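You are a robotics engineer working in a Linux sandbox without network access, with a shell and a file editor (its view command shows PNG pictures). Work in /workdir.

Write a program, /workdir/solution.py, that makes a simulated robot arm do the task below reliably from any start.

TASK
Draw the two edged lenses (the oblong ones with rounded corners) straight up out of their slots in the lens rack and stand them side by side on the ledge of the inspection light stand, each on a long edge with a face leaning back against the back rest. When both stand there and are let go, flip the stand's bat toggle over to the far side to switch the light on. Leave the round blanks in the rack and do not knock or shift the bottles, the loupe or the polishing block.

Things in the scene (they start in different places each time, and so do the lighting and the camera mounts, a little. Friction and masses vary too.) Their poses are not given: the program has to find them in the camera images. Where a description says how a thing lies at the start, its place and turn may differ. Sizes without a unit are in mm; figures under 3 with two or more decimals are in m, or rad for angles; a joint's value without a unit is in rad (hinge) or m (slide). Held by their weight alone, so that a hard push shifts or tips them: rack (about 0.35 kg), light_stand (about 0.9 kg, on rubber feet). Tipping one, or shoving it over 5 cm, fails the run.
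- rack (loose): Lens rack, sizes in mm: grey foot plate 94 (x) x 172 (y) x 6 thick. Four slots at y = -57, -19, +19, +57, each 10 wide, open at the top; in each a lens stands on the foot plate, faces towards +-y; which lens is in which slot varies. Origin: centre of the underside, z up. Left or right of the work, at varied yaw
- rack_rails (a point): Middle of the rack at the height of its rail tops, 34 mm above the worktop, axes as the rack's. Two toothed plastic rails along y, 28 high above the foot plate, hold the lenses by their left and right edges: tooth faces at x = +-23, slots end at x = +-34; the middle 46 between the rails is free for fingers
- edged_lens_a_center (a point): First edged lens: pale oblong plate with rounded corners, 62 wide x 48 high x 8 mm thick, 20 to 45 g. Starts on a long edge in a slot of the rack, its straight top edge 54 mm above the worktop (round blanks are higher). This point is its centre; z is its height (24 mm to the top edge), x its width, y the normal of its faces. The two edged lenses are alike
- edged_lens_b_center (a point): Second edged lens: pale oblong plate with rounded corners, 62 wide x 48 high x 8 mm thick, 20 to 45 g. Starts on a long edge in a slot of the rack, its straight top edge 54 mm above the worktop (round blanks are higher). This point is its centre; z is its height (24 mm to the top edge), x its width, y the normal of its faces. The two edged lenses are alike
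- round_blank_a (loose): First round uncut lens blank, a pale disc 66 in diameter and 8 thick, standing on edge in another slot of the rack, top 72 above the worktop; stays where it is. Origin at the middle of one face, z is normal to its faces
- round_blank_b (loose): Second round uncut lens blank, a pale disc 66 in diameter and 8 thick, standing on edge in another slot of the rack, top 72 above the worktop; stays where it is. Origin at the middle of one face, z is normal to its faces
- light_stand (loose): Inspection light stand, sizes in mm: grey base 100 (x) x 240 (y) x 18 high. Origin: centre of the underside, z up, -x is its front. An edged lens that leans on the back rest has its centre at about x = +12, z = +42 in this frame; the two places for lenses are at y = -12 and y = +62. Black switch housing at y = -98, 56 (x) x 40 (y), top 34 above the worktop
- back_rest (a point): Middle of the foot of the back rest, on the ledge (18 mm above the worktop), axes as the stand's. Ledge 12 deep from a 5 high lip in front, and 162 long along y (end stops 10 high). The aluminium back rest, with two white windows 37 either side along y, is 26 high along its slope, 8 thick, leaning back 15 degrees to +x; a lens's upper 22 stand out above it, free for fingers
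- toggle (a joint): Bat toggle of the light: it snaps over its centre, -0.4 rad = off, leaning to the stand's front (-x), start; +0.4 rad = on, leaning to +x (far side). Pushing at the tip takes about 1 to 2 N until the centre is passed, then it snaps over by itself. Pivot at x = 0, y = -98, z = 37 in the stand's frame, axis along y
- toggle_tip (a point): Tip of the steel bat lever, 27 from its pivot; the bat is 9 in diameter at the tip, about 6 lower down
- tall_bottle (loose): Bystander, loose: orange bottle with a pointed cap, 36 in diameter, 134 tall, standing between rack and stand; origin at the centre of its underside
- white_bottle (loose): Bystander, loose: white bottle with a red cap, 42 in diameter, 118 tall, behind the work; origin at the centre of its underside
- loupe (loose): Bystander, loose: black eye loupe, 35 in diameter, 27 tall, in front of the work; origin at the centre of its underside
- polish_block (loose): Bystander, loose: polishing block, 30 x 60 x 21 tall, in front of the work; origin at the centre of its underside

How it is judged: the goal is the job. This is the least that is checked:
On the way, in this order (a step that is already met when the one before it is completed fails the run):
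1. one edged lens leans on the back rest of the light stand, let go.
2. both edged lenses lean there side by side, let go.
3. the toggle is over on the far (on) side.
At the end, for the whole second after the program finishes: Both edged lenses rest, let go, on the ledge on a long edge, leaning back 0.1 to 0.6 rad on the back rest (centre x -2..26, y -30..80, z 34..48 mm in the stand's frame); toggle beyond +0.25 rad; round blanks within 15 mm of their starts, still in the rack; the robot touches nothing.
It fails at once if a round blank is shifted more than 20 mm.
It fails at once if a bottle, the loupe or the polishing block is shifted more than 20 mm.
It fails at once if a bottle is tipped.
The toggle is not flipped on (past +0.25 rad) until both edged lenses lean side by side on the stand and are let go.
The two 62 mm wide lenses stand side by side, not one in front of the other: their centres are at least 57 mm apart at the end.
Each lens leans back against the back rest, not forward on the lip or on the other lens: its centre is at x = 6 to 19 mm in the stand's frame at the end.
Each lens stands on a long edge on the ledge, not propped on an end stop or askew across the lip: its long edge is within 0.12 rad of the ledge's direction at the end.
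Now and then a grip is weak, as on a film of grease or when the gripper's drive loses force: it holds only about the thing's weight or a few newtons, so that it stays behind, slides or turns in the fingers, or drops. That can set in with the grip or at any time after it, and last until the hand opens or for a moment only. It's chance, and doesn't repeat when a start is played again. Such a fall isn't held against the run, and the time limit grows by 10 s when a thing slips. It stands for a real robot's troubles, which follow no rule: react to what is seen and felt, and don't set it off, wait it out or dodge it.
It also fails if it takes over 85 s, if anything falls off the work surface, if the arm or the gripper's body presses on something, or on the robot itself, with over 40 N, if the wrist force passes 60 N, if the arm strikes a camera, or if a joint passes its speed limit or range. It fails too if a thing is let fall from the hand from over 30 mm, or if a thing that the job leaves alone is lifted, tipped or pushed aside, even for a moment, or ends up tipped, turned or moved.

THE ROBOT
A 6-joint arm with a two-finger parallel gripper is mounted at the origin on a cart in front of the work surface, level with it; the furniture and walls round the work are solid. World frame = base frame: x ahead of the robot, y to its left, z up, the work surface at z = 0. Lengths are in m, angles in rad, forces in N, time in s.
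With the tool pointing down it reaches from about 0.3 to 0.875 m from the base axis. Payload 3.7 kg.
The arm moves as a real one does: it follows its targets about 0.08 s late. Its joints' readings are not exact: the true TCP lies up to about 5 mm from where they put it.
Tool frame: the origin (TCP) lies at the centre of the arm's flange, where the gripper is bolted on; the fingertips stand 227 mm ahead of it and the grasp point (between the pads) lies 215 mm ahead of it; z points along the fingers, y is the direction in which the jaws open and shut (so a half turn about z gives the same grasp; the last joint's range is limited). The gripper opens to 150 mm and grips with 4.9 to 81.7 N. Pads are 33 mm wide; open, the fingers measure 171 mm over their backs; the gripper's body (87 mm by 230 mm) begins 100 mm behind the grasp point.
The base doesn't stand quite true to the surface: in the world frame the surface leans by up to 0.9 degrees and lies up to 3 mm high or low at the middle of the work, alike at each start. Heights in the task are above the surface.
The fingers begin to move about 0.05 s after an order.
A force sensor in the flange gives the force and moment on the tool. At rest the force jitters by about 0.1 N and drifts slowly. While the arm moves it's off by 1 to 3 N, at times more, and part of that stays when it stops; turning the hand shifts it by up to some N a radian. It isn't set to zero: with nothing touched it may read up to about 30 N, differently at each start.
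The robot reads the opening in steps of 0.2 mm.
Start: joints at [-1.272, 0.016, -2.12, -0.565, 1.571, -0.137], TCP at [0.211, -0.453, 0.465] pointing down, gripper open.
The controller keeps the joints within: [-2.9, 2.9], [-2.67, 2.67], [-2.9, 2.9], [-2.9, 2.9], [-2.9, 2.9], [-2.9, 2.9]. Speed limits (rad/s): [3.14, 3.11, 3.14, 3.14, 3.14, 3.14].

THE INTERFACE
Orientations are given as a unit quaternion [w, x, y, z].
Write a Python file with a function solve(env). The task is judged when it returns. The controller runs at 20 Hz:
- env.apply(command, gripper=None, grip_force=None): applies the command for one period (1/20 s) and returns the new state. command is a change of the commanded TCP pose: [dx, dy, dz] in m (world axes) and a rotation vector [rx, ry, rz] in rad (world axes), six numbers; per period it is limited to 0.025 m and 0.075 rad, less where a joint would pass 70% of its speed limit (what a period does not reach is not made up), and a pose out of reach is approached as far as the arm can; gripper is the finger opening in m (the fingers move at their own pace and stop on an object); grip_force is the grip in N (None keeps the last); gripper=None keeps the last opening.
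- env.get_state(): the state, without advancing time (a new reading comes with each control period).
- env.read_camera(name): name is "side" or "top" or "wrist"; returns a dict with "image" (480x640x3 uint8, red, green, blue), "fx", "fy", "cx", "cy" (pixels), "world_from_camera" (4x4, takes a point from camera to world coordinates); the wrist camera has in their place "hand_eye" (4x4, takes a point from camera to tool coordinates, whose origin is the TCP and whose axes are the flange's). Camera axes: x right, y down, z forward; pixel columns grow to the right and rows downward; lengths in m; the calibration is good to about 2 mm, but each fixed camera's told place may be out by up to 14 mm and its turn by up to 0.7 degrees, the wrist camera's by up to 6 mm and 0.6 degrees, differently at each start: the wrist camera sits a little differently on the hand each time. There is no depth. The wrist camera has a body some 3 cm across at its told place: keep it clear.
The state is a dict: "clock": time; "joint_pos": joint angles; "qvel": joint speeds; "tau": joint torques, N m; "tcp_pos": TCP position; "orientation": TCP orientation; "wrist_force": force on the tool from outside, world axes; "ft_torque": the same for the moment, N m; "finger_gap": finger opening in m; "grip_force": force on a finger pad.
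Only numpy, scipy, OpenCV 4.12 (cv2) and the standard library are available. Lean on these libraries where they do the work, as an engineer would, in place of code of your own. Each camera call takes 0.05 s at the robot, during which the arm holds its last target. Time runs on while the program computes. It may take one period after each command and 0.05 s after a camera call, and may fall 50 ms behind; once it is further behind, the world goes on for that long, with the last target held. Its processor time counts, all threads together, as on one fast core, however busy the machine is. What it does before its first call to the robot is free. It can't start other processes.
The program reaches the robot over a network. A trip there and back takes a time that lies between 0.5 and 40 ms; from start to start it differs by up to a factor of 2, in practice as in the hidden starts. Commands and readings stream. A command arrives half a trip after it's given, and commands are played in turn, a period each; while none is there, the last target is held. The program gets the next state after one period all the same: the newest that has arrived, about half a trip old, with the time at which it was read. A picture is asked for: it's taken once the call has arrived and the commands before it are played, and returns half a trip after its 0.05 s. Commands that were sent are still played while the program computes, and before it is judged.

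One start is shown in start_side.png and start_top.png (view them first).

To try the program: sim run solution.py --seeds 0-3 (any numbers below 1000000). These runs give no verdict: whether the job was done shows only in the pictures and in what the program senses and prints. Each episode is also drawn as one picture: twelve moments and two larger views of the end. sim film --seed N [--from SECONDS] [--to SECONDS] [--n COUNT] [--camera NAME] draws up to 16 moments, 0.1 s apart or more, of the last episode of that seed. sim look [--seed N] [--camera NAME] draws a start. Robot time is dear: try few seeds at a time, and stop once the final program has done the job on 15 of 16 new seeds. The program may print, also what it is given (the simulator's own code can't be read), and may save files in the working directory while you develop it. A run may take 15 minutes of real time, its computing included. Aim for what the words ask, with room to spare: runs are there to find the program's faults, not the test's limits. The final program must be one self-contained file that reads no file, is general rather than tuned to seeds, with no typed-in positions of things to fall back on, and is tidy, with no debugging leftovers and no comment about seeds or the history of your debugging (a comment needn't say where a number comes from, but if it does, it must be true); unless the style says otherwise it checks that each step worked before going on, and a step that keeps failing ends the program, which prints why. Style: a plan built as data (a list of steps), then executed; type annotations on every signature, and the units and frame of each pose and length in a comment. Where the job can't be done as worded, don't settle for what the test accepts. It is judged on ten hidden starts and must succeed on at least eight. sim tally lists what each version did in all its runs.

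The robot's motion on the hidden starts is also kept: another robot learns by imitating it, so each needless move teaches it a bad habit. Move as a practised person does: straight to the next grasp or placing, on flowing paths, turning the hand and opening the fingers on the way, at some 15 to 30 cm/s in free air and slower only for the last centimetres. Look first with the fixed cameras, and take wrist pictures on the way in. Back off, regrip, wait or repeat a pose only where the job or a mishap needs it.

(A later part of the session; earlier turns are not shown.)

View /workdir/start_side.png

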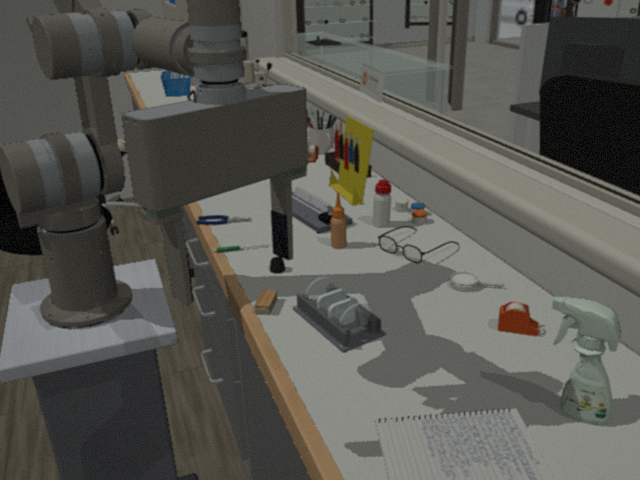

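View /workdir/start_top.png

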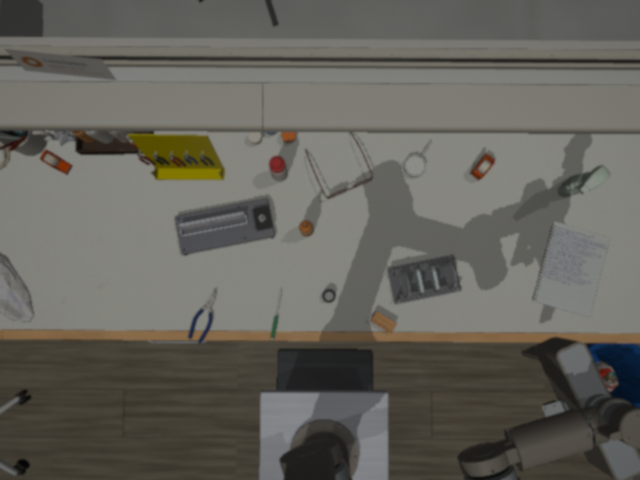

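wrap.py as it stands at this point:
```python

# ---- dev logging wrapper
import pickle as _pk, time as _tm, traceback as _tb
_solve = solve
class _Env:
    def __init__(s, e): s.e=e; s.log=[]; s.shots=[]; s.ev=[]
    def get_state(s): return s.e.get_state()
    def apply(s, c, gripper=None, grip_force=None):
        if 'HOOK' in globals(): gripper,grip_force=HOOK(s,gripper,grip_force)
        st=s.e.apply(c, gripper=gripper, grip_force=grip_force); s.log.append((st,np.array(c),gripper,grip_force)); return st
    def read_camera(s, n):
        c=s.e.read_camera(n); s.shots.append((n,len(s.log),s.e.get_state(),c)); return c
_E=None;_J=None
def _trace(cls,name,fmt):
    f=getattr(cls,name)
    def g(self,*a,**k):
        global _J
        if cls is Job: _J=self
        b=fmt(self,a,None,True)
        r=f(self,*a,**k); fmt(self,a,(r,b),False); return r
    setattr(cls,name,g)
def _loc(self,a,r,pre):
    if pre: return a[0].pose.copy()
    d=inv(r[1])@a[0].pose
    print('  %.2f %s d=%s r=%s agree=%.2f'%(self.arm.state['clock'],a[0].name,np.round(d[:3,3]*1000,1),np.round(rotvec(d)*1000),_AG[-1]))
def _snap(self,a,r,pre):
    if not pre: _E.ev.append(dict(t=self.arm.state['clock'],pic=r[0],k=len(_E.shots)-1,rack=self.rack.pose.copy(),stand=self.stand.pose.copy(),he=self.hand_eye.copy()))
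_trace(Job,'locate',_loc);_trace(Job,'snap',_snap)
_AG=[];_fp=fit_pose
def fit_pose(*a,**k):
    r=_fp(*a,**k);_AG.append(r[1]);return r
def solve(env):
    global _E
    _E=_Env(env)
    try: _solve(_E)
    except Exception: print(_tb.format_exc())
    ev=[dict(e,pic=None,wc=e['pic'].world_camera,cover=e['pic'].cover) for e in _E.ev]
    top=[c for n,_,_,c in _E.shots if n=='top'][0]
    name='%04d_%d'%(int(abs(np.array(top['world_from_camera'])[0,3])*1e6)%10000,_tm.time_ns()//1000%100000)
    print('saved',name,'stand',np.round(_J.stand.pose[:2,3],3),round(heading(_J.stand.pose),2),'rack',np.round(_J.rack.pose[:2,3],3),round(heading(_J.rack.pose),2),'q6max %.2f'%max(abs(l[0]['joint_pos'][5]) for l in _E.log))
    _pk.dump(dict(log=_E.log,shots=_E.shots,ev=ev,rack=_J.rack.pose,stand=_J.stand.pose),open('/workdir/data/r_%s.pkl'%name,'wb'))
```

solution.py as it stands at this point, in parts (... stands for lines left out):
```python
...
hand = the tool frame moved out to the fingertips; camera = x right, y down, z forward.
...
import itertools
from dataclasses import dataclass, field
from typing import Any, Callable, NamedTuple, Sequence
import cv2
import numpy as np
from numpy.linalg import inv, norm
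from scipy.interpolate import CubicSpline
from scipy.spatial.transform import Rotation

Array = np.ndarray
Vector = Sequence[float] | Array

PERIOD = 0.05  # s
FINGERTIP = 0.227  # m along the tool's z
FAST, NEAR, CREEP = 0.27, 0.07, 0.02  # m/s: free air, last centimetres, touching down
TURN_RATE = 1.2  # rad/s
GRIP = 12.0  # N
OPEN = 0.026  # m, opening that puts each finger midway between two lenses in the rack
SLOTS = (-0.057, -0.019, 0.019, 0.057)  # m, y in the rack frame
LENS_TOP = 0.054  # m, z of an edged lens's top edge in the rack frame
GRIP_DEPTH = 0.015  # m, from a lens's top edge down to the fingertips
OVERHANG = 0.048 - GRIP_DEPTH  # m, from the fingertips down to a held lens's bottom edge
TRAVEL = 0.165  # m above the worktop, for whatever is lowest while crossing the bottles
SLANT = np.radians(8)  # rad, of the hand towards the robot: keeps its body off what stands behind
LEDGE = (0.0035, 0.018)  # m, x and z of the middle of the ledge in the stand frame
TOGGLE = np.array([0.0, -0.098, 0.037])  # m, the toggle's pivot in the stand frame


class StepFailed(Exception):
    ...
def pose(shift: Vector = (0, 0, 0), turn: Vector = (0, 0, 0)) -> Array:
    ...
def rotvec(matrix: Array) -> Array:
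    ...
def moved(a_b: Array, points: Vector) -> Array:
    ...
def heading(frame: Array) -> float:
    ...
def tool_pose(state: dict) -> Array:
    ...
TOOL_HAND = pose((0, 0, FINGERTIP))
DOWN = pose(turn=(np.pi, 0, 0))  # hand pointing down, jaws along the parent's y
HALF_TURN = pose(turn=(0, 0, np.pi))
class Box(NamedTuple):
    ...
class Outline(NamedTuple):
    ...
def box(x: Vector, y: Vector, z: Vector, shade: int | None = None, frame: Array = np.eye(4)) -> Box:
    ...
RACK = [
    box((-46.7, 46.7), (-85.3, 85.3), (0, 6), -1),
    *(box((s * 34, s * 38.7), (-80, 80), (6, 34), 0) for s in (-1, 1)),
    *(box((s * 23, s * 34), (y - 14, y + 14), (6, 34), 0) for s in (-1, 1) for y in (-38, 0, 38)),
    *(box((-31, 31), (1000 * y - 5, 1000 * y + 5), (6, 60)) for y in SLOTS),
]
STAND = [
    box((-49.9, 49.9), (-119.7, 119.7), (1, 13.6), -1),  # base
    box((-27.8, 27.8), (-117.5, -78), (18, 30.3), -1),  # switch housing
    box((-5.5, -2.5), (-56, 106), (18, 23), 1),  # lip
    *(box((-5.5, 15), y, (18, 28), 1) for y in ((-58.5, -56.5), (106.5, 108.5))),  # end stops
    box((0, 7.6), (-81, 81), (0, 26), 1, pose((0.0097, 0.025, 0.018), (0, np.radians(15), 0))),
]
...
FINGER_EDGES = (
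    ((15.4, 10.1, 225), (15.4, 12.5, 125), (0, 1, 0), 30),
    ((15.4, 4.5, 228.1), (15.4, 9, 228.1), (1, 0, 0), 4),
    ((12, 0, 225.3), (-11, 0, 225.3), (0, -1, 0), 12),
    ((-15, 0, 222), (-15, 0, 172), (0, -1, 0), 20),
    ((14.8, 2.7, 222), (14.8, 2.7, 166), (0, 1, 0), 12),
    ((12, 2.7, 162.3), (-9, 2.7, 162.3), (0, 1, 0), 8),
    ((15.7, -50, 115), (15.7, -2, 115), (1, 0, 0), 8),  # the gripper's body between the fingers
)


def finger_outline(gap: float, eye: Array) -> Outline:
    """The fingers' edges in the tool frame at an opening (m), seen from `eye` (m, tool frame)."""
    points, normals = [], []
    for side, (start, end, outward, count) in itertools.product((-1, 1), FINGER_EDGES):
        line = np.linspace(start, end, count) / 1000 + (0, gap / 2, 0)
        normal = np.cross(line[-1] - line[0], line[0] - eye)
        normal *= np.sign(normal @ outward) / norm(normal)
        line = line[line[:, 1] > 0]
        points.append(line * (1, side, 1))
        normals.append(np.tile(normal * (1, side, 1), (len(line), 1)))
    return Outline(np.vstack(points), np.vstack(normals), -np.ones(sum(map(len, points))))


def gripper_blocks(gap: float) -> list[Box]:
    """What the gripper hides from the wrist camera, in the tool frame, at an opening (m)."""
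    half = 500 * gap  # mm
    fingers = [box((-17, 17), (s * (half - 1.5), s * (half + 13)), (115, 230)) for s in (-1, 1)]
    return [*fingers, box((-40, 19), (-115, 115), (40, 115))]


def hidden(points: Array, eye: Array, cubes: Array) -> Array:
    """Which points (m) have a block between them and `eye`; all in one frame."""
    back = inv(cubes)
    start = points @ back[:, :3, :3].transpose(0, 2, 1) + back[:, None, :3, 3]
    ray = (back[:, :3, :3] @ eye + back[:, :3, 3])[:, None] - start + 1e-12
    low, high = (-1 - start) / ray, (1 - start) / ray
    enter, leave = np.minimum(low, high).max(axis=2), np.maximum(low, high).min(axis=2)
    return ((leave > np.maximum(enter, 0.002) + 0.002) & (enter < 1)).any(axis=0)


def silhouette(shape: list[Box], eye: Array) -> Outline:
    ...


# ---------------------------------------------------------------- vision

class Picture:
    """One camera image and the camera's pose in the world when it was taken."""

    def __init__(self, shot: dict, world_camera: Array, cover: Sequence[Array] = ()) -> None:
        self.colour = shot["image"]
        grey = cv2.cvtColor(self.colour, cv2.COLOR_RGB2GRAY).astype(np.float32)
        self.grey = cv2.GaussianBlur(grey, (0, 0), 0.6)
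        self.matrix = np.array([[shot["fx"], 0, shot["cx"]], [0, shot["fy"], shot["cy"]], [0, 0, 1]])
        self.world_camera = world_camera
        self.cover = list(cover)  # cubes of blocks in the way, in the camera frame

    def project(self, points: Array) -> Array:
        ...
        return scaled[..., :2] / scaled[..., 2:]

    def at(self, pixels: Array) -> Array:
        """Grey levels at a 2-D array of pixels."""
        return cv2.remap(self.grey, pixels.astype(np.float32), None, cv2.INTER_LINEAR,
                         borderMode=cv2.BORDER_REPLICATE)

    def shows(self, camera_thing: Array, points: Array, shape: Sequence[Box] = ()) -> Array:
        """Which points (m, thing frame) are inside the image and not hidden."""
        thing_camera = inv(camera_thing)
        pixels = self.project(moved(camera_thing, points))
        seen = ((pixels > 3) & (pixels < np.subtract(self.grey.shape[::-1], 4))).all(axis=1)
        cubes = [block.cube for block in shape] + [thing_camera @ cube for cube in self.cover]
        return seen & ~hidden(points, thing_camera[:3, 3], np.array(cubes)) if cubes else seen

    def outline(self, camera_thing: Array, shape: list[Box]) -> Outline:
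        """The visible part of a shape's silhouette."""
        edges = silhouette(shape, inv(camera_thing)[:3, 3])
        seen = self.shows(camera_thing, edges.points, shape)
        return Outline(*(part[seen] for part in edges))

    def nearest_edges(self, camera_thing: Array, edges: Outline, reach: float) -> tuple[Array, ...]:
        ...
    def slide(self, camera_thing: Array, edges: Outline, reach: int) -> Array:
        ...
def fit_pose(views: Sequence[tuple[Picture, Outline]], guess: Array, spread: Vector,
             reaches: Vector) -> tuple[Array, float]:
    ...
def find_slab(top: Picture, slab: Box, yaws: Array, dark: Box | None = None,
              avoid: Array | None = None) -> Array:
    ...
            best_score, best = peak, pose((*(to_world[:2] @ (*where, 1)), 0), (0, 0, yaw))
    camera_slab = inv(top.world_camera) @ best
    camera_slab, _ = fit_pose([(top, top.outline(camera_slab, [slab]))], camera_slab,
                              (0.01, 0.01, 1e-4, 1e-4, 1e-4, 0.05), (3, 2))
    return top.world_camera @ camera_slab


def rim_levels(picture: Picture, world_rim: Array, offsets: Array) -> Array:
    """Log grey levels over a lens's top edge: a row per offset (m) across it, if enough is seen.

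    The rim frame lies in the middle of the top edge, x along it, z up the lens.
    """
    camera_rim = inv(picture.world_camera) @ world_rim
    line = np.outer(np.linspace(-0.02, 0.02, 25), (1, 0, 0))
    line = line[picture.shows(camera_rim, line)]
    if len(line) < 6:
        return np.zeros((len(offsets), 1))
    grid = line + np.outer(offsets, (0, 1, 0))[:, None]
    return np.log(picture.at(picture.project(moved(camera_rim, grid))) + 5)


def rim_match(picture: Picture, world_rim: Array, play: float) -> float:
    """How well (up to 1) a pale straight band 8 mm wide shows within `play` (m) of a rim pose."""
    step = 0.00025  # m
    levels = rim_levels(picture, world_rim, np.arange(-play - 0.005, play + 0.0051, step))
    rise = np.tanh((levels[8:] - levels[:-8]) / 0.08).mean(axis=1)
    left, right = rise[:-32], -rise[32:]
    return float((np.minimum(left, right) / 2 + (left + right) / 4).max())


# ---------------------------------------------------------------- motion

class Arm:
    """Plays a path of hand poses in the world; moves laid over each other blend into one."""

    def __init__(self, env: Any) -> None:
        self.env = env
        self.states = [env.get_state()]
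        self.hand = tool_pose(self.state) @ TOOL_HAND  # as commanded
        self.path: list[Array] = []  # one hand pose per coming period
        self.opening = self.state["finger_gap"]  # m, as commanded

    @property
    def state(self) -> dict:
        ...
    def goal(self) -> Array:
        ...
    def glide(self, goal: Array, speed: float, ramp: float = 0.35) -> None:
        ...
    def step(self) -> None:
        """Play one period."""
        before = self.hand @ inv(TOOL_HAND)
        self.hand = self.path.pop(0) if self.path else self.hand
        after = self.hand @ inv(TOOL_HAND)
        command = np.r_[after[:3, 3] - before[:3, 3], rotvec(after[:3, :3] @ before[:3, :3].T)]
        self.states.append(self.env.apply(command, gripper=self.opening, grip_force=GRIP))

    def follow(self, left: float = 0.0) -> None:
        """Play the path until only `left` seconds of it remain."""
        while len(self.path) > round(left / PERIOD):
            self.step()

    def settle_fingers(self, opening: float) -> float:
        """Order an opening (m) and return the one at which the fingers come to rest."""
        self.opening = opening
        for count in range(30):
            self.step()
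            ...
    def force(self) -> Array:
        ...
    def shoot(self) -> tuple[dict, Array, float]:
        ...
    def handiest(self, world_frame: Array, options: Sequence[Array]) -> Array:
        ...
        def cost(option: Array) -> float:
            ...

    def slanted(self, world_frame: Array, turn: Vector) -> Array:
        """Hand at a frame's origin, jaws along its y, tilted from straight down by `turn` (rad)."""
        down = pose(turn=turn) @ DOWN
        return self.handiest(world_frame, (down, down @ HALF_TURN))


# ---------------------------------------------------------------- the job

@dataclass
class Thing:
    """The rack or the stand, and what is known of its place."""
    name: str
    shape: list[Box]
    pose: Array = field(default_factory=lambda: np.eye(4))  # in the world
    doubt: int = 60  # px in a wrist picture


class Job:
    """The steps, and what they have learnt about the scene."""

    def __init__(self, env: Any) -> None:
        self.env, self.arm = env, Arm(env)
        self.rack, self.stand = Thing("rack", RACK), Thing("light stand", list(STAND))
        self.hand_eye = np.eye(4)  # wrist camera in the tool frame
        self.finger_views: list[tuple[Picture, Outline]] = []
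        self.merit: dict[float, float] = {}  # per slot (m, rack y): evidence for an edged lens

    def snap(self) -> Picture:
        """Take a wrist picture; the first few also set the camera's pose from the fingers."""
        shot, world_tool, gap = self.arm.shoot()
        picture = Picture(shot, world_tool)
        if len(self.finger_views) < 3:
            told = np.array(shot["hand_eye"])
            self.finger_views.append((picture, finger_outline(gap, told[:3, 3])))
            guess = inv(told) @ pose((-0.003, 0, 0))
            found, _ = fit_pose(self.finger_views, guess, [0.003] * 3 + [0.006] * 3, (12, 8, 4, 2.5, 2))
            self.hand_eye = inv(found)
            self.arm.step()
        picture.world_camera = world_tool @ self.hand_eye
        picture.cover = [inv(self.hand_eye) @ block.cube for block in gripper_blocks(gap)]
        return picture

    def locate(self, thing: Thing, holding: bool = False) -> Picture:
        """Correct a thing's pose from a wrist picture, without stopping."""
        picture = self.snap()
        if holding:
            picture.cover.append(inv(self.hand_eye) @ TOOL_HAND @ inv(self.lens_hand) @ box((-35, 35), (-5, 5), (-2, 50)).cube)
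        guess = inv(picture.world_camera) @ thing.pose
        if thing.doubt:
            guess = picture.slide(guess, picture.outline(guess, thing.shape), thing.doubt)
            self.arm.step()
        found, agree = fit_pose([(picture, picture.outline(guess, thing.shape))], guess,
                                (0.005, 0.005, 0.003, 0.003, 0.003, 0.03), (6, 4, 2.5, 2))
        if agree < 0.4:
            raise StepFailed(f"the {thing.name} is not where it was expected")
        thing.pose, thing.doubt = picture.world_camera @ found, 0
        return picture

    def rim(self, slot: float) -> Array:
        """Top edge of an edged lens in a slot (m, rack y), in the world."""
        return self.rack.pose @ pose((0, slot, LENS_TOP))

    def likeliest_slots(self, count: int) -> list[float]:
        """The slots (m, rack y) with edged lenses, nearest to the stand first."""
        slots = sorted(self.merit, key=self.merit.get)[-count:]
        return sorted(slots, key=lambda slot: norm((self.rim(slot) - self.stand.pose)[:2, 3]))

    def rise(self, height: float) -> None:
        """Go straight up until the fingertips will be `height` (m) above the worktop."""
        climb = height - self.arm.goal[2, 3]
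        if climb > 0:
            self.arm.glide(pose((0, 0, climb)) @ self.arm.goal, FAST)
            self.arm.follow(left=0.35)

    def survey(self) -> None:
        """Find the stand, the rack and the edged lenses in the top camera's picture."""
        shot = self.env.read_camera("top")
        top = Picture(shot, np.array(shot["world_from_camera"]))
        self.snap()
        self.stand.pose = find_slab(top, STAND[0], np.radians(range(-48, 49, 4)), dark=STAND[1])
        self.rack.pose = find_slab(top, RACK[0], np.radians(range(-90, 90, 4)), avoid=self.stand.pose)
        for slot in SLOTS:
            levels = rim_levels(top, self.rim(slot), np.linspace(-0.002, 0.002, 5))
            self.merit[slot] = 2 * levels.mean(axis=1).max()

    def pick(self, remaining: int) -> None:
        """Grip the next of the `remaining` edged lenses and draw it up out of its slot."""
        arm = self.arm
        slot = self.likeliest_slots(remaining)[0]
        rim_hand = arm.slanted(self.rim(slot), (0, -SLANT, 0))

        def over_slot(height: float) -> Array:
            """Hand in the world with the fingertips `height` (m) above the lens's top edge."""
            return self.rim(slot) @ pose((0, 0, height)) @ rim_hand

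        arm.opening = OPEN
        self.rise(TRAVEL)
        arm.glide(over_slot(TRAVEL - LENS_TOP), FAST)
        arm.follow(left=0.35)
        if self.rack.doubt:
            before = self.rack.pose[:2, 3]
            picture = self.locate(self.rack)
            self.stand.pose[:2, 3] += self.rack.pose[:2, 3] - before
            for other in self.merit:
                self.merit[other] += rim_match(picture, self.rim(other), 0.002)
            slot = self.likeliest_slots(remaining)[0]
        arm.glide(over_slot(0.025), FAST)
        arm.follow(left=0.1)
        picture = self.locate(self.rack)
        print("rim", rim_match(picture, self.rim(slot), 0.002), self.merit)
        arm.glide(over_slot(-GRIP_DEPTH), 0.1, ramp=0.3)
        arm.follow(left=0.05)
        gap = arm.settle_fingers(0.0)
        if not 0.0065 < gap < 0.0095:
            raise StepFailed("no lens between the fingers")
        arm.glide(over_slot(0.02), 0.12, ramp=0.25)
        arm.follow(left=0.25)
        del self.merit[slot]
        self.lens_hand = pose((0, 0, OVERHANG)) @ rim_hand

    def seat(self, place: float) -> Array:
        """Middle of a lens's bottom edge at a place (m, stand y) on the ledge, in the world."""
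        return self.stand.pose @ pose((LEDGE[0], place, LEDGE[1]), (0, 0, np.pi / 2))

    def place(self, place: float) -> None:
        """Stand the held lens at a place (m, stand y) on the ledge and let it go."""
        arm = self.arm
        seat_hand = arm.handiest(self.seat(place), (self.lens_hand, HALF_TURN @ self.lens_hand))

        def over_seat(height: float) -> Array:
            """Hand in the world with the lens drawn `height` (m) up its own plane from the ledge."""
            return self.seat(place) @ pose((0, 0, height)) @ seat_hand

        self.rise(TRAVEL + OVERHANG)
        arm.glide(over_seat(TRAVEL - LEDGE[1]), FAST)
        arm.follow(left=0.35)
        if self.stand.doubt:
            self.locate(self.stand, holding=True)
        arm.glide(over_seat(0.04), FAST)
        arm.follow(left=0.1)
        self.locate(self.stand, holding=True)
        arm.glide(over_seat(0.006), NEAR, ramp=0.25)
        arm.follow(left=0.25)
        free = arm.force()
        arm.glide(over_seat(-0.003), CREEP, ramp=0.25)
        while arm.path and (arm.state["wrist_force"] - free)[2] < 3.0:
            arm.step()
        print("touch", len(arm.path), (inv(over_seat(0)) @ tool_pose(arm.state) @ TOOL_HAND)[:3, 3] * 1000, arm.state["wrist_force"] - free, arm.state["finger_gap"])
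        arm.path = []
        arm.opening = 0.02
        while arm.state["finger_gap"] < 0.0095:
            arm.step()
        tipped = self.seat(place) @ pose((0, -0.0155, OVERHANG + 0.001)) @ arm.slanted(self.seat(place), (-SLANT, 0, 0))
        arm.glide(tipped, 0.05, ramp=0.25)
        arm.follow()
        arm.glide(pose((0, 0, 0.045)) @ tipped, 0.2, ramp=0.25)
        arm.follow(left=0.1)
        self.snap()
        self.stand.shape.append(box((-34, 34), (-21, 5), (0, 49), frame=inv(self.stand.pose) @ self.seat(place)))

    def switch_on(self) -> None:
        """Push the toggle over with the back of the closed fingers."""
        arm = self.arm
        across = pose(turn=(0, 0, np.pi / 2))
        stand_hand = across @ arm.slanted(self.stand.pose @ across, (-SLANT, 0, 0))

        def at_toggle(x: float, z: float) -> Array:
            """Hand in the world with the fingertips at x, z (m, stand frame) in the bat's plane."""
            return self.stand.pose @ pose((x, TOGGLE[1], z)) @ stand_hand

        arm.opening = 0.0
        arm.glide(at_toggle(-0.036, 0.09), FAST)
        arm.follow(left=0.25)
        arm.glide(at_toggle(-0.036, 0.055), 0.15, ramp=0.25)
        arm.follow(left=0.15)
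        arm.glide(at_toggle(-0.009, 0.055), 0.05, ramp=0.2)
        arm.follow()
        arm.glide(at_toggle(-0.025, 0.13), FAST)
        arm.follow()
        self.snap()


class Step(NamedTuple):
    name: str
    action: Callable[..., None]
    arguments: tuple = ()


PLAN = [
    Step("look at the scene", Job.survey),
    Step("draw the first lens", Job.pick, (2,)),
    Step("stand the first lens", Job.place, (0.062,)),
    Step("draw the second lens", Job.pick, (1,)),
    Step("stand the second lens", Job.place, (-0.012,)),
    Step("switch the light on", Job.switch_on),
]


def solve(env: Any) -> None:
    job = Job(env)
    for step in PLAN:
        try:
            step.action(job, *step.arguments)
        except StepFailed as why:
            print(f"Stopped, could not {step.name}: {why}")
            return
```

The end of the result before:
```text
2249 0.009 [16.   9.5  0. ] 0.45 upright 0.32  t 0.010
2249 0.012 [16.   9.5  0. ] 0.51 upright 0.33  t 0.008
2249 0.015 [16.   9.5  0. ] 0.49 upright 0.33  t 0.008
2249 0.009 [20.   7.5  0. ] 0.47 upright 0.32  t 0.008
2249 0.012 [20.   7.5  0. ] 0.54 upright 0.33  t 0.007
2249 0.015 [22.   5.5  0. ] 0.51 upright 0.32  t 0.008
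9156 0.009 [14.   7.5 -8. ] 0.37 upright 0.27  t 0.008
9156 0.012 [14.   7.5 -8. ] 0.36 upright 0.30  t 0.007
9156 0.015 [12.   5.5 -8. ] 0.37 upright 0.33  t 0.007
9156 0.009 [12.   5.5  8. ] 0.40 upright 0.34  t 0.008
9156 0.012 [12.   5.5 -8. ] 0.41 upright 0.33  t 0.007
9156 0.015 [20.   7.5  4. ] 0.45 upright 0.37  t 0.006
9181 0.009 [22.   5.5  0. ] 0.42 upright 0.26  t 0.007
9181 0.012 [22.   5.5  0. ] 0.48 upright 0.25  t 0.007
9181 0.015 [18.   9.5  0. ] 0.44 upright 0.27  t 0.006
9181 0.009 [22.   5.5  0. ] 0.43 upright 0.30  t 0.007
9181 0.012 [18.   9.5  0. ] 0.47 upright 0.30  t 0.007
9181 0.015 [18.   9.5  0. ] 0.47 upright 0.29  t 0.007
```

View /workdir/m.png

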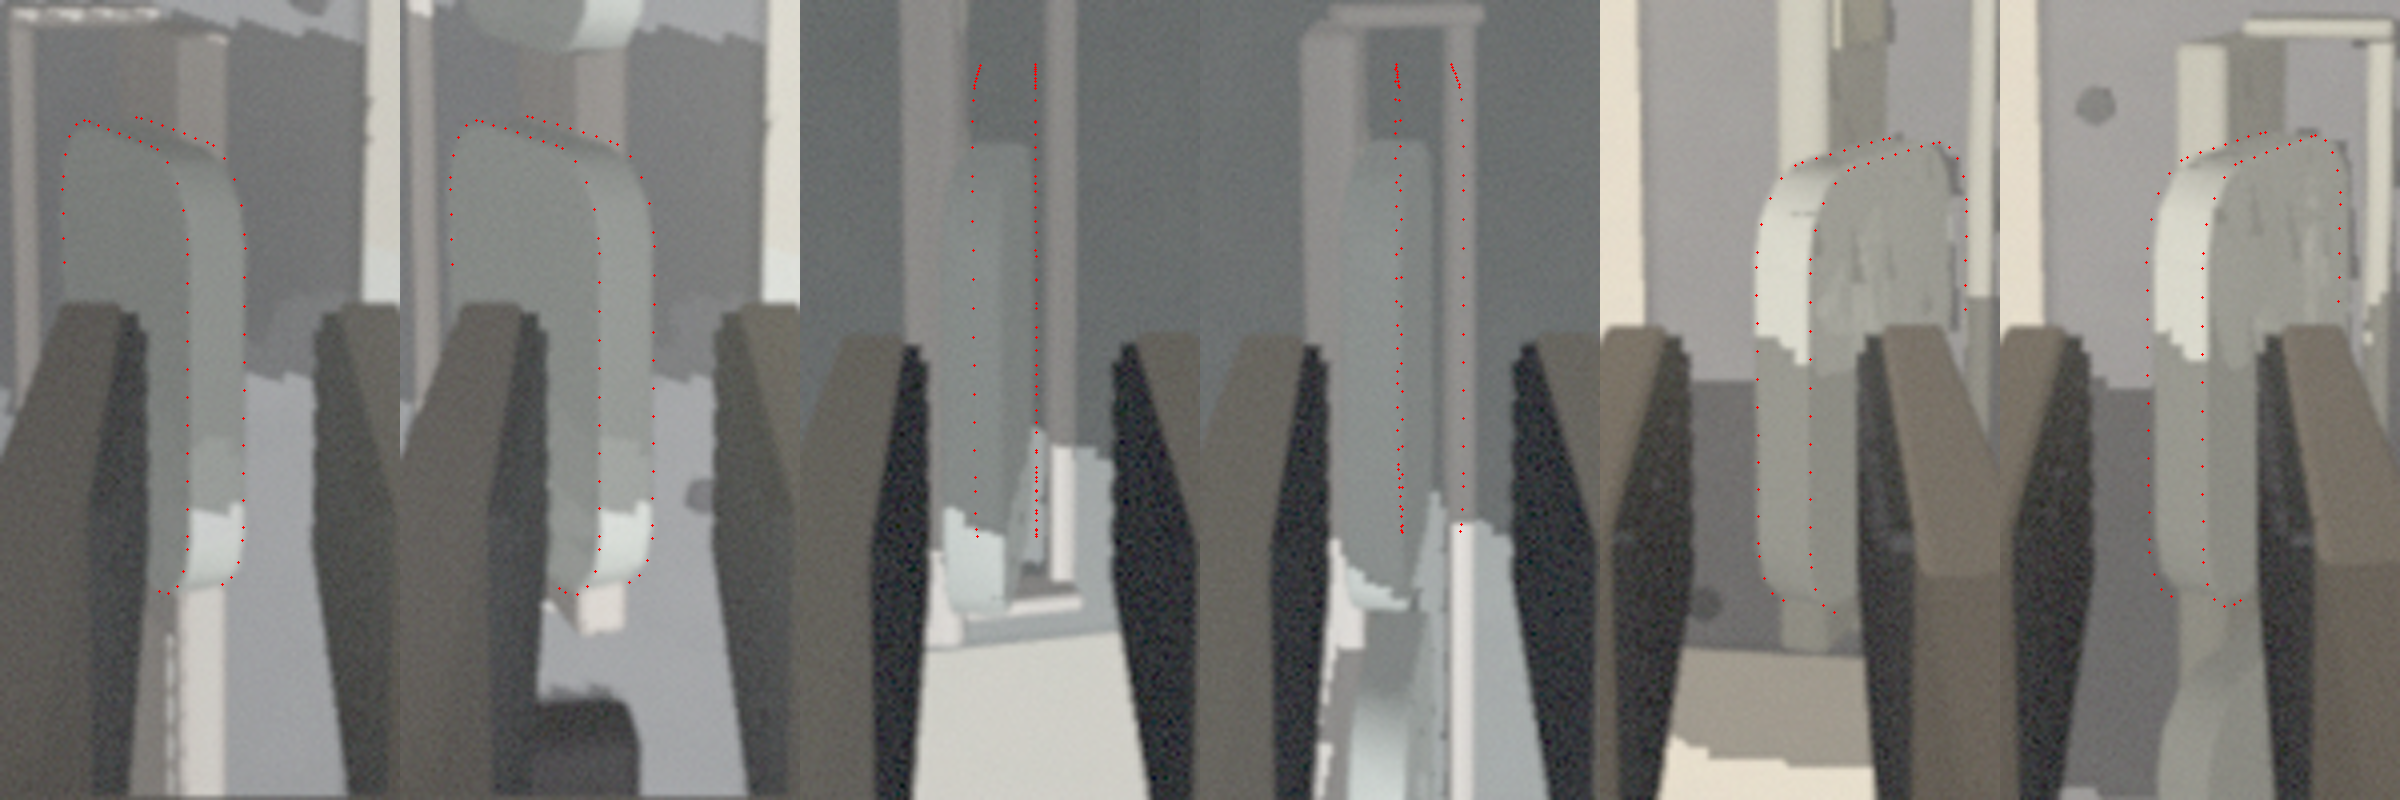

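```bash
cd /workdir; python3 - <<'E'
s=open('solution.py').read()
def rep(a,b):
    global s
    assert s.count(a)==1,a
    s=s.replace(a,b)
# cover as a mask
rep('''    def __init__(self, shot: dict, world_camera: Array, cover: Sequence[Array] = ()) -> None:''','''    def __init__(self, shot: dict, world_camera: Array) -> None:''')
rep('''        self.cover = list(cover)  # cubes of blocks in the way, in the camera frame
''','''        self.clear = np.pad(np.ones(np.subtract(grey.shape, 8), np.float32), 4)  # 0 where covered

    def cover(self, camera_cube: Array) -> None:
        """Mark the pixels of a block (its cube in the camera frame) as showing nothing of use."""
        corners = moved(camera_cube, list(itertools.product((-1, 1), repeat=3)))
        cv2.fillConvexPoly(self.clear, cv2.convexHull(self.project(corners).astype(np.int32)), 0)
''')
rep('''    def shows(self, camera_thing: Array, points: Array, shape: Sequence[Box] = ()) -> Array:
        """Which points (m, thing frame) are inside the image and not hidden."""
        thing_camera = inv(camera_thing)
        pixels = self.project(moved(camera_thing, points))
        seen = ((pixels > 3) & (pixels < np.subtract(self.grey.shape[::-1], 4))).all(axis=1)
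        cubes = [block.cube for block in shape] + [thing_camera @ cube for cube in self.cover]
        return seen & ~hidden(points, thing_camera[:3, 3], np.array(cubes)) if cubes else seen
''','''    def shows(self, points: Array) -> Array:
        """Which points (m, camera frame) are inside the image and not covered."""
        return cv2.remap(self.clear, self.project(points)[None].astype(np.float32), None,
                         cv2.INTER_NEAREST)[0] > 0
''')
rep('''        edges = silhouette(shape, inv(camera_thing)[:3, 3])
        seen = self.shows(camera_thing, edges.points, shape)
''','''        eye = inv(camera_thing)[:3, 3]
        edges = silhouette(shape, eye)
        seen = self.shows(moved(camera_thing, edges.points)) & ~hidden(edges.points, eye, shape)
''')
rep("def hidden(points: Array, eye: Array, cubes: Array)","def hidden(points: Array, eye: Array, shape: list[Box])")
rep("    back = inv(cubes)\n","    back = inv([block.cube for block in shape])\n")
rep("picture.shows(camera_rim, line)","picture.shows(moved(camera_rim, line))")
rep('''# ---------------------------------------------------------------- motion
''','''def lens_match(picture: Picture, world_lenses: Array) -> Array:
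    """How well (up to 1) an edged lens's outline shows at each of many poses in the world."""
    logs = np.log(cv2.GaussianBlur(picture.grey, (0, 0), 1) + 10)
    layers = np.dstack([cv2.Sobel(logs, -1, 1, 0) / 8, cv2.Sobel(logs, -1, 0, 1) / 8, picture.clear])
    camera_lenses = inv(picture.world_camera) @ world_lenses
    turns = camera_lenses[:, :3, :3].transpose(0, 2, 1)
    points = LENS.points @ turns + camera_lenses[:, None, :3, 3]
    pixels = picture.project(points)
    along = picture.project(points + np.cross(LENS.normals, (0, 0.001, 0)) @ turns) - pixels
    along /= norm(along, axis=2, keepdims=True)
    slope_u, slope_v, clear = cv2.split(cv2.remap(layers, pixels.astype(np.float32), None,
                                                  cv2.INTER_LINEAR))
    rim_faces, side_faces = (((normals @ turns) * points).sum(axis=2) < 0
                             for normals in (LENS.normals, LENS.points * (0, 1, 0)))
    seen = clear * (rim_faces | side_faces)
    step = np.tanh(abs(slope_u * along[..., 1] - slope_v * along[..., 0]) / 0.02)
    clutter = np.tanh(abs(slope_u * along[..., 0] + slope_v * along[..., 1]) / 0.02)
    return (seen * (step - clutter)).sum(axis=1) / (seen.sum(axis=1) + 10)


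# ---------------------------------------------------------------- motion
''')
rep('''def finger_outline(''','''def lens_edges() -> Outline:
    """Both faces' edges of an edged lens in its own frame; the normals are those of its rim."""
    radius = 0.012  # m, of the corners
    core = np.array([0.031, 0, 0.024]) - (radius, 0, radius)
    angles = np.arange(0.5, 20) * np.pi / 10
    normals = [(np.cos(angle), 0, np.sin(angle)) for angle in angles]
    spots = list(np.sign(normals))
    for side in (-1, 1):
        spots += [(t, 0, side) for t in np.linspace(-1, 1, 11)]
        spots += [(side, 0, t) for t in np.linspace(-1, 1, 7)]
        normals += [(0, 0, side)] * 11 + [(side, 0, 0)] * 7
    ring = np.array(spots) * core + radius * np.array(normals)
    points = np.vstack([ring - (0, 0.004, 0), ring + (0, 0.004, 0)])
    return Outline(points, np.array(normals * 2), np.zeros(len(points)))


LENS = lens_edges()


def finger_outline(''')
rep('''        self.opening = self.state["finger_gap"]  # m, as commanded
''','''        self.opening = self.state["finger_gap"]  # m, as commanded
        self.held = 0.0  # m, width of what the fingers should be holding
''')
rep('''grip_force=GRIP))
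''','''grip_force=GRIP))
        if self.state["finger_gap"] < self.held - 0.003:
            self.held = 0.0
            raise StepFailed("the lens slipped out of the fingers")

    def halt(self) -> None:
        """Drop the rest of the path, easing out over a few periods."""
        self.path = self.path[:1]
        if self.path:
            stride = self.path[0][:3, 3] - self.hand[:3, 3]
            self.path = [pose(share * stride) @ self.hand for share in (0.6, 0.9, 1.0)]
''')
i=s.index("# ---------------------------------------------------------------- the job")
s=s[:i]+'''# ---------------------------------------------------------------- the job

@dataclass
class Thing:
    """The rack or the stand, and what is known of its place."""
    name: str
    shape: list[Box]
    pose: Array = field(default_factory=lambda: np.eye(4))  # in the world
    sighted: bool = False  # by the wrist camera


class Job:
    """The steps, and what they have learnt about the scene."""

    def __init__(self, env: Any) -> None:
        self.env, self.arm = env, Arm(env)
        self.rack, self.stand = Thing("rack", RACK), Thing("light stand", list(STAND))
        self.hand_eye = np.eye(4)  # wrist camera in the tool frame
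        self.finger_views: list[tuple[Picture, Outline]] = []
        self.merit: dict[float, float] = {}  # per slot (m, rack y): evidence for an edged lens
        self.slot = 0.0  # m, rack y of the lens being worked on
        self.lens_hand = np.eye(4)  # hand in the frame of the held lens

    def snap(self) -> Picture:
        """Take a wrist picture; the first few also set the camera's pose from the fingers."""
        shot, world_tool, gap = self.arm.shoot()
        picture = Picture(shot, world_tool)
        if len(self.finger_views) < 2:
            told = np.array(shot["hand_eye"])
            self.finger_views.append((picture, finger_outline(gap, told[:3, 3])))
            guess = inv(told) @ pose((-0.003, 0, 0))
            found, _ = fit_pose(self.finger_views, guess, [0.003] * 3 + [0.006] * 3, (12, 8, 4, 2.5, 2))
            self.hand_eye = inv(found)
        picture.world_camera = world_tool @ self.hand_eye
        for block in gripper_blocks(gap):
            picture.cover(inv(self.hand_eye) @ block.cube)
        if self.arm.held:
            camera_lens = inv(self.hand_eye) @ TOOL_HAND @ inv(self.lens_hand)
            picture.cover(camera_lens @ box((-34, 34), (-5, 5), (-26, 26)).cube)
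        return picture

    def locate(self, thing: Thing) -> Picture:
        """Correct a thing's pose from a wrist picture; the arm moves on meanwhile."""
        picture = self.snap()
        self.arm.step()
        guess = inv(picture.world_camera) @ thing.pose
        guess = picture.slide(guess, picture.outline(guess, thing.shape), 16 if thing.sighted else 60)
        found, agree = fit_pose([(picture, picture.outline(guess, thing.shape))], guess,
                                (0.005, 0.005, 0.003, 0.003, 0.003, 0.03), (6, 4, 2.5, 2))
        if agree < 0.4:
            raise StepFailed(f"the {thing.name} is not where it was expected")
        thing.pose, thing.sighted = picture.world_camera @ found, True
        return picture

    def in_slot(self, slot: float) -> Array:
        """An edged lens in a slot (m, rack y), in the world."""
        return self.rack.pose @ pose((0, slot, 0.006 + HALF_HEIGHT))

    def on_ledge(self, place: float) -> Array:
        """An edged lens upright at a place (m, stand y) on the ledge, in the world; y to the front."""
        return self.stand.pose @ pose((LEDGE[0], place, LEDGE[1] + HALF_HEIGHT), (0, 0, np.pi / 2))

    def choose_slot(self, remaining: int) -> None:
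        """Of the `remaining` likeliest slots, take the one nearest to the stand."""
        slots = sorted(self.merit, key=self.merit.get)[-remaining:]
        self.slot = min(slots, key=lambda slot: norm((self.in_slot(slot) - self.stand.pose)[:2, 3]))

    def cross_to(self, goal: Array, height: float) -> None:
        """Go up to `height` (m, fingertips in the world) and over to above a hand pose in the world."""
        if self.arm.goal[2, 3] < height - 0.01:
            self.arm.glide(pose((0, 0, height - self.arm.goal[2, 3])) @ self.arm.goal, FAST)
            self.arm.follow(left=0.35)
        self.arm.glide(pose((0, 0, height - goal[2, 3])) @ goal, FAST)
        self.arm.follow(left=0.35)

    def survey(self) -> None:
        """Find the stand, the rack and the edged lenses in the top camera's picture."""
        shot = self.env.read_camera("top")
        top = Picture(shot, np.array(shot["world_from_camera"]))
        self.snap()
        self.stand.pose = find_slab(top, STAND[0], np.radians(range(-48, 49, 4)), dark=STAND[1])
        self.rack.pose = find_slab(top, RACK[0], np.radians(range(-90, 90, 4)), avoid=self.stand.pose)
        for slot in SLOTS:
            levels = rim_levels(top, self.in_slot(slot), np.linspace(-0.002, 0.002, 5))
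            self.merit[slot] = 2 * float(levels.mean(axis=1).max())

    def close_on(self, width: float) -> None:
        """Close the fingers and make sure that they hold something of this width (m)."""
        if abs(self.arm.settle_fingers(0.0) - width) > 0.002:
            raise StepFailed("no lens between the fingers")
        self.arm.held = width

    def pick(self, remaining: int) -> None:
        """Grip the next of the `remaining` edged lenses and draw it up out of its slot."""
        arm = self.arm
        self.choose_slot(remaining)
        self.lens_hand = pose((0, 0, GRIP_HEIGHT)) @ arm.slanted(self.in_slot(self.slot), (0, -SLANT, 0))

        def over_slot(height: float) -> Array:
            """Hand in the world, `height` (m) above its grip on the lens."""
            return self.in_slot(self.slot) @ pose((0, 0, height)) @ self.lens_hand

        arm.opening = OPEN
        self.cross_to(over_slot(0), TRAVEL)
        if not self.rack.sighted:
            before = self.rack.pose[:2, 3]
            picture = self.locate(self.rack)
            self.stand.pose[:2, 3] += self.rack.pose[:2, 3] - before
            for slot in SLOTS:
                self.merit[slot] += rim_match(picture, self.in_slot(slot), 0.002)
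            self.choose_slot(remaining)
        arm.glide(over_slot(0.055), FAST)
        arm.follow(left=0.3)
        arm.glide(over_slot(0), NEAR, ramp=0.3)
        arm.follow(left=0.55)
        picture = self.locate(self.rack)
        print("rim", rim_match(picture, self.in_slot(self.slot), 0.002), np.round(list(self.merit.values()), 2))
        arm.glide(over_slot(0), NEAR, ramp=0.3)
        arm.follow(left=0.05)
        self.close_on(0.008)
        arm.glide(over_slot(0.035), 0.12, ramp=0.25)
        arm.follow(left=0.25)
        del self.merit[self.slot]

    def lean_match(self, picture: Picture, place: float, leans: Vector) -> float:
        """Best match of a lens near a place (m, stand y) on the ledge at one of some leans (rad)."""
        foot = pose((0, -0.004, -HALF_HEIGHT))  # its bottom edge at the back, in the lens's frame
        lenses = [foot @ pose((along, back, 0), (lean, 0, 0)) @ inv(foot) for lean in leans
                  for along in np.linspace(-0.008, 0.008, 9) for back in (-0.002, 0, 0.002)]
        return float(lens_match(picture, self.on_ledge(place) @ np.array(lenses)).max())

    def place(self, place: float) -> None:
        """Stand the held lens at a place (m, stand y) on the ledge and tip it onto the back rest."""
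        arm = self.arm
        self.lens_hand = arm.handiest(self.on_ledge(place), (self.lens_hand, HALF_TURN @ self.lens_hand))

        def over_ledge(height: float) -> Array:
            """Hand in the world with the lens `height` (m) above the ledge."""
            return self.on_ledge(place) @ pose((0, 0, height)) @ self.lens_hand

        self.cross_to(over_ledge(0), TRAVEL + HALF_HEIGHT + GRIP_HEIGHT)
        if not self.stand.sighted:
            self.locate(self.stand)
        arm.glide(over_ledge(0.07), FAST)
        arm.follow(left=0.3)
        arm.glide(over_ledge(0.005), NEAR, ramp=0.3)
        arm.follow(left=0.7)
        self.locate(self.stand)
        arm.glide(over_ledge(0.005), NEAR, ramp=0.25)
        free = arm.force()
        arm.follow(left=0.25)
        arm.glide(over_ledge(-0.004), CREEP, ramp=0.25)
        while arm.path and (len(arm.path) > 9 or (arm.state["wrist_force"] - free)[2] < 3.0):
            arm.step()
        print("touch", len(arm.path), np.round((inv(over_ledge(0)) @ tool_pose(arm.state) @ TOOL_HAND)[:3, 3] * 1000, 1), np.round(arm.state["wrist_force"] - free, 1))
        arm.path, arm.held, arm.opening = [], 0.0, 0.02
        while arm.state["finger_gap"] < 0.009:
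            arm.step()
        tipped = (self.on_ledge(place) @ pose((0, -0.0165, GRIP_HEIGHT + 0.001))
                  @ arm.slanted(self.on_ledge(place), (-SLANT, 0, 0)))
        arm.glide(tipped, 0.05, ramp=0.25)
        arm.follow()
        arm.glide(pose((0, 0, 0.045)) @ tipped, 0.2, ramp=0.25)
        arm.follow(left=0.2)
        picture = self.snap()
        leaning = self.lean_match(picture, place, np.radians(range(14, 25, 2)))
        upright = self.lean_match(picture, place, (0.0,))
        print("lean %.2f upright %.2f" % (leaning, upright))
        self.stand.shape.append(box((-34, 34), (-21, 5), (-24, 25),
                                    frame=inv(self.stand.pose) @ self.on_ledge(place)))

    def switch_on(self) -> None:
        """Push the toggle over with the back of the closed fingers."""
        arm = self.arm
        across = pose(turn=(0, 0, np.pi / 2))
        stand_hand = across @ arm.slanted(self.stand.pose @ across, (-SLANT, 0, 0))

        def at_toggle(x: float, z: float) -> Array:
            """Hand in the world with the fingertips at x, z (m, stand frame) in the bat's plane."""
            return self.stand.pose @ pose((x, TOGGLE[1], z)) @ stand_hand

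        arm.opening = 0.0
        arm.glide(at_toggle(-0.034, 0.085), FAST)
        arm.follow(left=0.3)
        arm.glide(at_toggle(-0.034, 0.05), 0.15, ramp=0.25)
        arm.follow(left=0.15)
        arm.glide(at_toggle(-0.0105, 0.05), 0.05, ramp=0.2)
        arm.follow()
        arm.glide(at_toggle(-0.025, 0.13), FAST)
        arm.follow()
        self.snap()


class Step(NamedTuple):
    name: str
    action: Callable[..., None]
    arguments: tuple = ()


PLAN = [
    Step("look at the scene", Job.survey),
    Step("draw the first lens", Job.pick, (2,)),
    Step("stand the first lens", Job.place, (0.062,)),
    Step("draw the second lens", Job.pick, (1,)),
    Step("stand the second lens", Job.place, (-0.012,)),
    Step("switch the light on", Job.switch_on),
]


def solve(env: Any) -> None:
    job = Job(env)
    for step in PLAN:
        try:
            step.action(job, *step.arguments)
        except StepFailed as why:
            print(f"Stopped, could not {step.name}: {why}", job.arm.state["clock"])
            job.arm.halt()
            job.arm.opening = OPEN
            job.cross_to(job.arm.goal, 0.2)
            job.arm.follow()
            job.snap()
            return
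'''
rep('''LENS_TOP = 0.054  # m, z of an edged lens's top edge in the rack frame
GRIP_DEPTH = 0.015  # m, from a lens's top edge down to the fingertips
OVERHANG = 0.048 - GRIP_DEPTH  # m, from the fingertips down to a held lens's bottom edge
''','''HALF_HEIGHT = 0.024  # m, of an edged lens
GRIP_HEIGHT = 0.009  # m, z of the fingertips in the frame of a lens gripped by its faces
''')
rep("FAST, NEAR, CREEP = 0.27, 0.07, 0.02","FAST, NEAR, CREEP = 0.27, 0.08, 0.02")
rep('''def rim_levels(picture: Picture, world_rim: Array, offsets: Array) -> Array:
    """Log grey levels over a lens's top edge: a row per offset (m) across it, if enough is seen.

    The rim frame lies in the middle of the top edge, x along it, z up the lens.
    """
    camera_rim = inv(picture.world_camera) @ world_rim
''','''def rim_levels(picture: Picture, world_lens: Array, offsets: Array) -> Array:
    """Log grey levels along a lens's top edge: a row per offset (m) across it, if enough is seen."""
    camera_rim = inv(picture.world_camera) @ world_lens @ pose((0, 0, HALF_HEIGHT))
''')
rep("def rim_match(picture: Picture, world_rim: Array,","def rim_match(picture: Picture, world_lens: Array,")
rep("within `play` (m) of a rim pose","within `play` (m) of a lens's top")
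rep("rim_levels(picture, world_rim,","rim_levels(picture, world_lens,")
open('solution.py','w').write(s)
w=open('wrap.py').read().replace("cover=e['pic'].cover","clear=e['pic'].clear>0")
w=w.replace("    ev=[dict","""    L=[l[0] for l in _E.log];odd=[(round(s['clock'],2),round(s['finger_gap']*1000,1),round(s['grip_force'],1)) for i,(s,l) in enumerate(zip(L,_E.log)) if i>8 and all(k[2]==0 for k in _E.log[i-7:i+1]) and .001<s['finger_gap']<.0085 and abs(s['grip_force']-l[3])>.5]
    if odd: print('ODD GRIP',odd[:6],len(odd))
    ev=[dict""")
open('wrap.py','w').write(w)
E
cat solution.py wrap.py > dev.py; time sim run dev.py --seeds 200-205
```

```text
seed 200: ran (21.81 s, 0.23 s of it while the program computed)
  peaks (forces smoothed over 0.04 s; joint_speed as a share of its limit): {'wrist_N': 14.29, 'joint_speed': 0.27}
  printed:
      3.41 rack d=[-0.5 11.2  2.7] r=[ 0. -1. 18.] agree=0.87
      4.29 rack d=[ 2.1  0.5 -0.3] r=[-0. -4. -2.] agree=0.92
    rim 0.9999932050704956 [ 9.21 10.64 10.64  8.87]
      7.07 light stand d=[-0.1 -1.8  0.6] r=[ 1. -3.  9.] agree=0.80
      7.95 light stand d=[-0.4  0.9 -0.9] r=[ 3. -1.  0.] agree=0.88
    touch 3 [ 0.7 -1.  -0.3] [-1.7  0.5 12.4]
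    lean 0.47 upright 0.26
      12.36 rack d=[0.7 0.1 0.4] r=[ 0. -3.  3.] agree=0.91
    rim 0.9999903440475464 [ 9.21 10.64  8.87]
      16.28 light stand d=[-0.8  0.4  0.6] r=[2. 0. 0.] agree=0.91
    touch 2 [ 0.6 -0.8  0.8] [-2.2  1.2 13.2]
    lean 0.53 upright 0.27
    saved 4046_95902 stand [ 0.533 -0.109] -0.08 rack [0.551 0.283] -0.56 q6max 1.52
seed 201: ran (22.94 s, 0.28 s of it while the program computed)
  peaks (forces smoothed over 0.04 s; joint_speed as a share of its limit): {'wrist_N': 7.95, 'joint_speed': 0.35}
  printed:
      3.16 rack d=[-4.6 -9.1  2.6] r=[ 0.  1. 10.] agree=0.92
      4.04 rack d=[ 1.4  2.1 -0.9] r=[1. 4. 6.] agree=0.84
    rim 0.9993667602539062 [10.67 10.65  9.98  9.54]
      7.28 light stand d=[ 6.8  5.4 -3.6] r=[ 0. -4. 23.] agree=0.86
      8.16 light stand d=[-0.7 -3.   0.1] r=[ 2. -3. -8.] agree=0.89
    touch 6 [ 0.8 -0.1 -2.4] [-0.4  0.1  3.6]
    lean 0.45 upright 0.24
      12.88 rack d=[ 0.2  0.3 -0.9] r=[ 1.  4. -1.] agree=0.90
    rim 0.9999475479125977 [10.65  9.98  9.54]
      17.26 light stand d=[-0.   0.1 -0.2] r=[ 1. -1.  1.] agree=0.98
    touch 0 [ 0.3 -0.1  2.6] [ 0.1 -0.3  1.5]
    lean 0.50 upright 0.26
    ODD GRIP [(13.78, 8.0, 8.3), (13.82, 8.0, 6.0), (13.88, 8.0, 5.8), (13.93, 8.0, 5.8), (13.97, 8.0, 5.8), (14.03, 8.0, 5.8)] 91
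    saved 9122_87193 stand [ 0.519 -0.309] 0.04 rack [0.498 0.232] -0.02 q6max 1.02
seed 202: ran (21.92 s, 0.25 s of it while the program computed)
  peaks (forces smoothed over 0.04 s; joint_speed as a share of its limit): {'wrist_N': 11.64, 'joint_speed': 0.56}
  printed:
      3.13 rack d=[-10.8   8.8   1.3] r=[1. 0. 1.] agree=0.91
      4.02 rack d=[ 2.1  1.3 -0.9] r=[-1. -2.  5.] agree=0.82
    rim 0.9999874830245972 [ 8.62  7.93 10.84 10.83]
      6.90 light stand d=[5.6 4.4 0.6] r=[  0.  -0. -10.] agree=0.96
      7.78 light stand d=[-1.  -2.8 -3.6] r=[-0. -1. 13.] agree=0.98
    touch 0 [-0.2  0.2  2.6] [0.  0.3 1. ]
    lean 0.45 upright 0.35
      12.40 rack d=[0.2 0.3 0.4] r=[-0.  1.  0.] agree=0.88
    rim 0.9999784231185913 [ 8.62  7.93 10.83]
      16.38 light stand d=[-0.4  0.1 -0.8] r=[ 2. -2. -1.] agree=0.97
    touch 3 [ 1.1 -0.4 -0.3] [-1.  -1.  10.1]
    lean 0.45 upright 0.22
    ODD GRIP [(4.92, 8.0, 5.5), (4.97, 8.0, 4.4), (5.02, 8.0, 4.3), (5.07, 8.0, 4.3), (5.12, 8.0, 4.3), (5.17, 8.0, 4.3)] 77
    saved 2922_58508 stand [ 0.443 -0.221] 0.28 rack [0.553 0.136] 0.4 q6max 2.42
seed 203: ran (15.29 s, 0.27 s of it while the program computed)
  peaks (forces smoothed over 0.04 s; joint_speed as a share of its limit): {'wrist_N': 13.45, 'joint_speed': 0.33}
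  printed:
      2.84 rack d=[ 10.  -15.4  -1.1] r=[ 1. -2.  1.] agree=0.76
      3.77 rack d=[ 0.9  0.6 -0.1] r=[ 1. -1.  3.] agree=0.91
    rim 0.9999693632125854 [10.79  9.49  9.59 10.62]
      6.41 light stand d=[-3.   3.2 -3.1] r=[-0. -3. 12.] agree=0.95
      7.28 light stand d=[-0.6 -1.  -0.4] r=[ 2. -4. -6.] agree=0.90
    touch 2 [ 0.7 -0.7  0.7] [-2.5  1.7 12.6]
    lean 0.55 upright 0.32
      11.89 rack d=[0.6 0.6 1.2] r=[ 2. -1. -1.] agree=0.90
    rim 0.9564098715782166 [ 9.49  9.59 10.62]
    Stopped, could not stand the second lens: the lens slipped out of the fingers 13.0417
    ODD GRIP [(12.79, 8.0, 4.3), (12.84, 8.0, 2.9), (12.89, 8.0, 2.8), (12.94, 8.0, 2.8), (12.99, 8.0, 2.8), (13.04, 4.6, 0.0)] 6
    saved 2702_34576 stand [ 0.47  -0.279] -0.04 rack [0.584 0.088] -0.64 q6max 1.12
seed 204: ran (22.11 s, 0.22 s of it while the program computed)
  peaks (forces smoothed over 0.04 s; joint_speed as a share of its limit): {'wrist_N': 11.85, 'joint_speed': 0.55}
  printed:
      2.95 rack d=[-18.5   9.4  -0.9] r=[ 1. -0. 11.] agree=0.92
      3.88 rack d=[ 0.9 -0.6  1. ] r=[ 1. -0.  1.] agree=0.80
    rim 0.9999665021896362 [11.02 11.02  9.83  9.44]
      6.87 light stand d=[ 3.9  0.3 -1.3] r=[-0.  0. 26.] agree=0.96
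      7.74 light stand d=[ 0.6 -0.1 -1.7] r=[-0. -1.  5.] agree=0.92
    touch 3 [0.  0.5 0.1] [-2.5 -0.1  8.1]
    lean 0.50 upright 0.33
      12.36 rack d=[ 0.   0.5 -0.2] r=[ 1. -4. -2.] agree=0.96
    rim 0.9999778270721436 [11.02  9.83  9.44]
      16.48 light stand d=[-0.   0.4 -0.5] r=[ 2. -2. -1.] agree=0.94
    touch 0 [-0.2  0.3  2.6] [ 0.3 -0.6  1.6]
    lean 0.47 upright 0.32
    ODD GRIP [(13.26, 8.0, 8.6), (13.31, 8.0, 7.4), (13.36, 8.0, 7.3), (13.41, 8.0, 7.3), (13.46, 8.0, 7.3), (13.51, 8.0, 7.3)] 86
    saved 6642_48023 stand [ 0.436 -0.297] -0.18 rack [0.556 0.169] -0.12 q6max 2.35
seed 205: ran (22.32 s, 0.19 s of it while the program computed)
  peaks (forces smoothed over 0.04 s; joint_speed as a share of its limit): {'wrist_N': 10.32, 'joint_speed': 0.44}
  printed:
      2.97 rack d=[-0.4 -4.8 -1.8] r=[-1. -1. -9.] agree=0.89
      3.85 rack d=[1.7 4.  1.4] r=[-2. -1.  2.] agree=0.79
    rim 0.9881593585014343 [10.7  10.7   9.63  9.09]
      6.93 light stand d=[-1.6 12.   2.9] r=[ 0. -2. -0.] agree=0.71
      7.81 light stand d=[-2.1 -0.1 -4. ] r=[ 0. -2.  1.] agree=0.85
    touch 0 [-0.1  0.4  2.6] [-0.6  0.4  2.7]
    lean 0.50 upright 0.26
      12.67 rack d=[-0.2 -1.1  1.2] r=[-2. -1. -8.] agree=0.89
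    rim 0.9999971389770508 [10.7   9.63  9.09]
      16.85 light stand d=[ 0.5  0.  -1.2] r=[ 1. -4. -2.] agree=0.85
    touch 3 [0.2 0.5 0.2] [-1.6  0.5  6. ]
    lean 0.49 upright 0.24
    saved 6909_58389 stand [ 0.537 -0.306] -0.33 rack [0.521 0.189] 0.09 q6max 2.07
seed 200 drawn, picture: /workdir/pics/film_16_200.png
seed 201 drawn, picture: /workdir/pics/film_16_201.png
seed 202 drawn, picture: /workdir/pics/film_16_202.png
seed 203 drawn, picture: /workdir/pics/film_16_203.png
seed 204 drawn, picture: /workdir/pics/film_16_204.png
seed 205 drawn, picture: /workdir/pics/film_16_205.png
6 run

real	1m46.104s
user	0m0.026s
sys	0m0.004s
```

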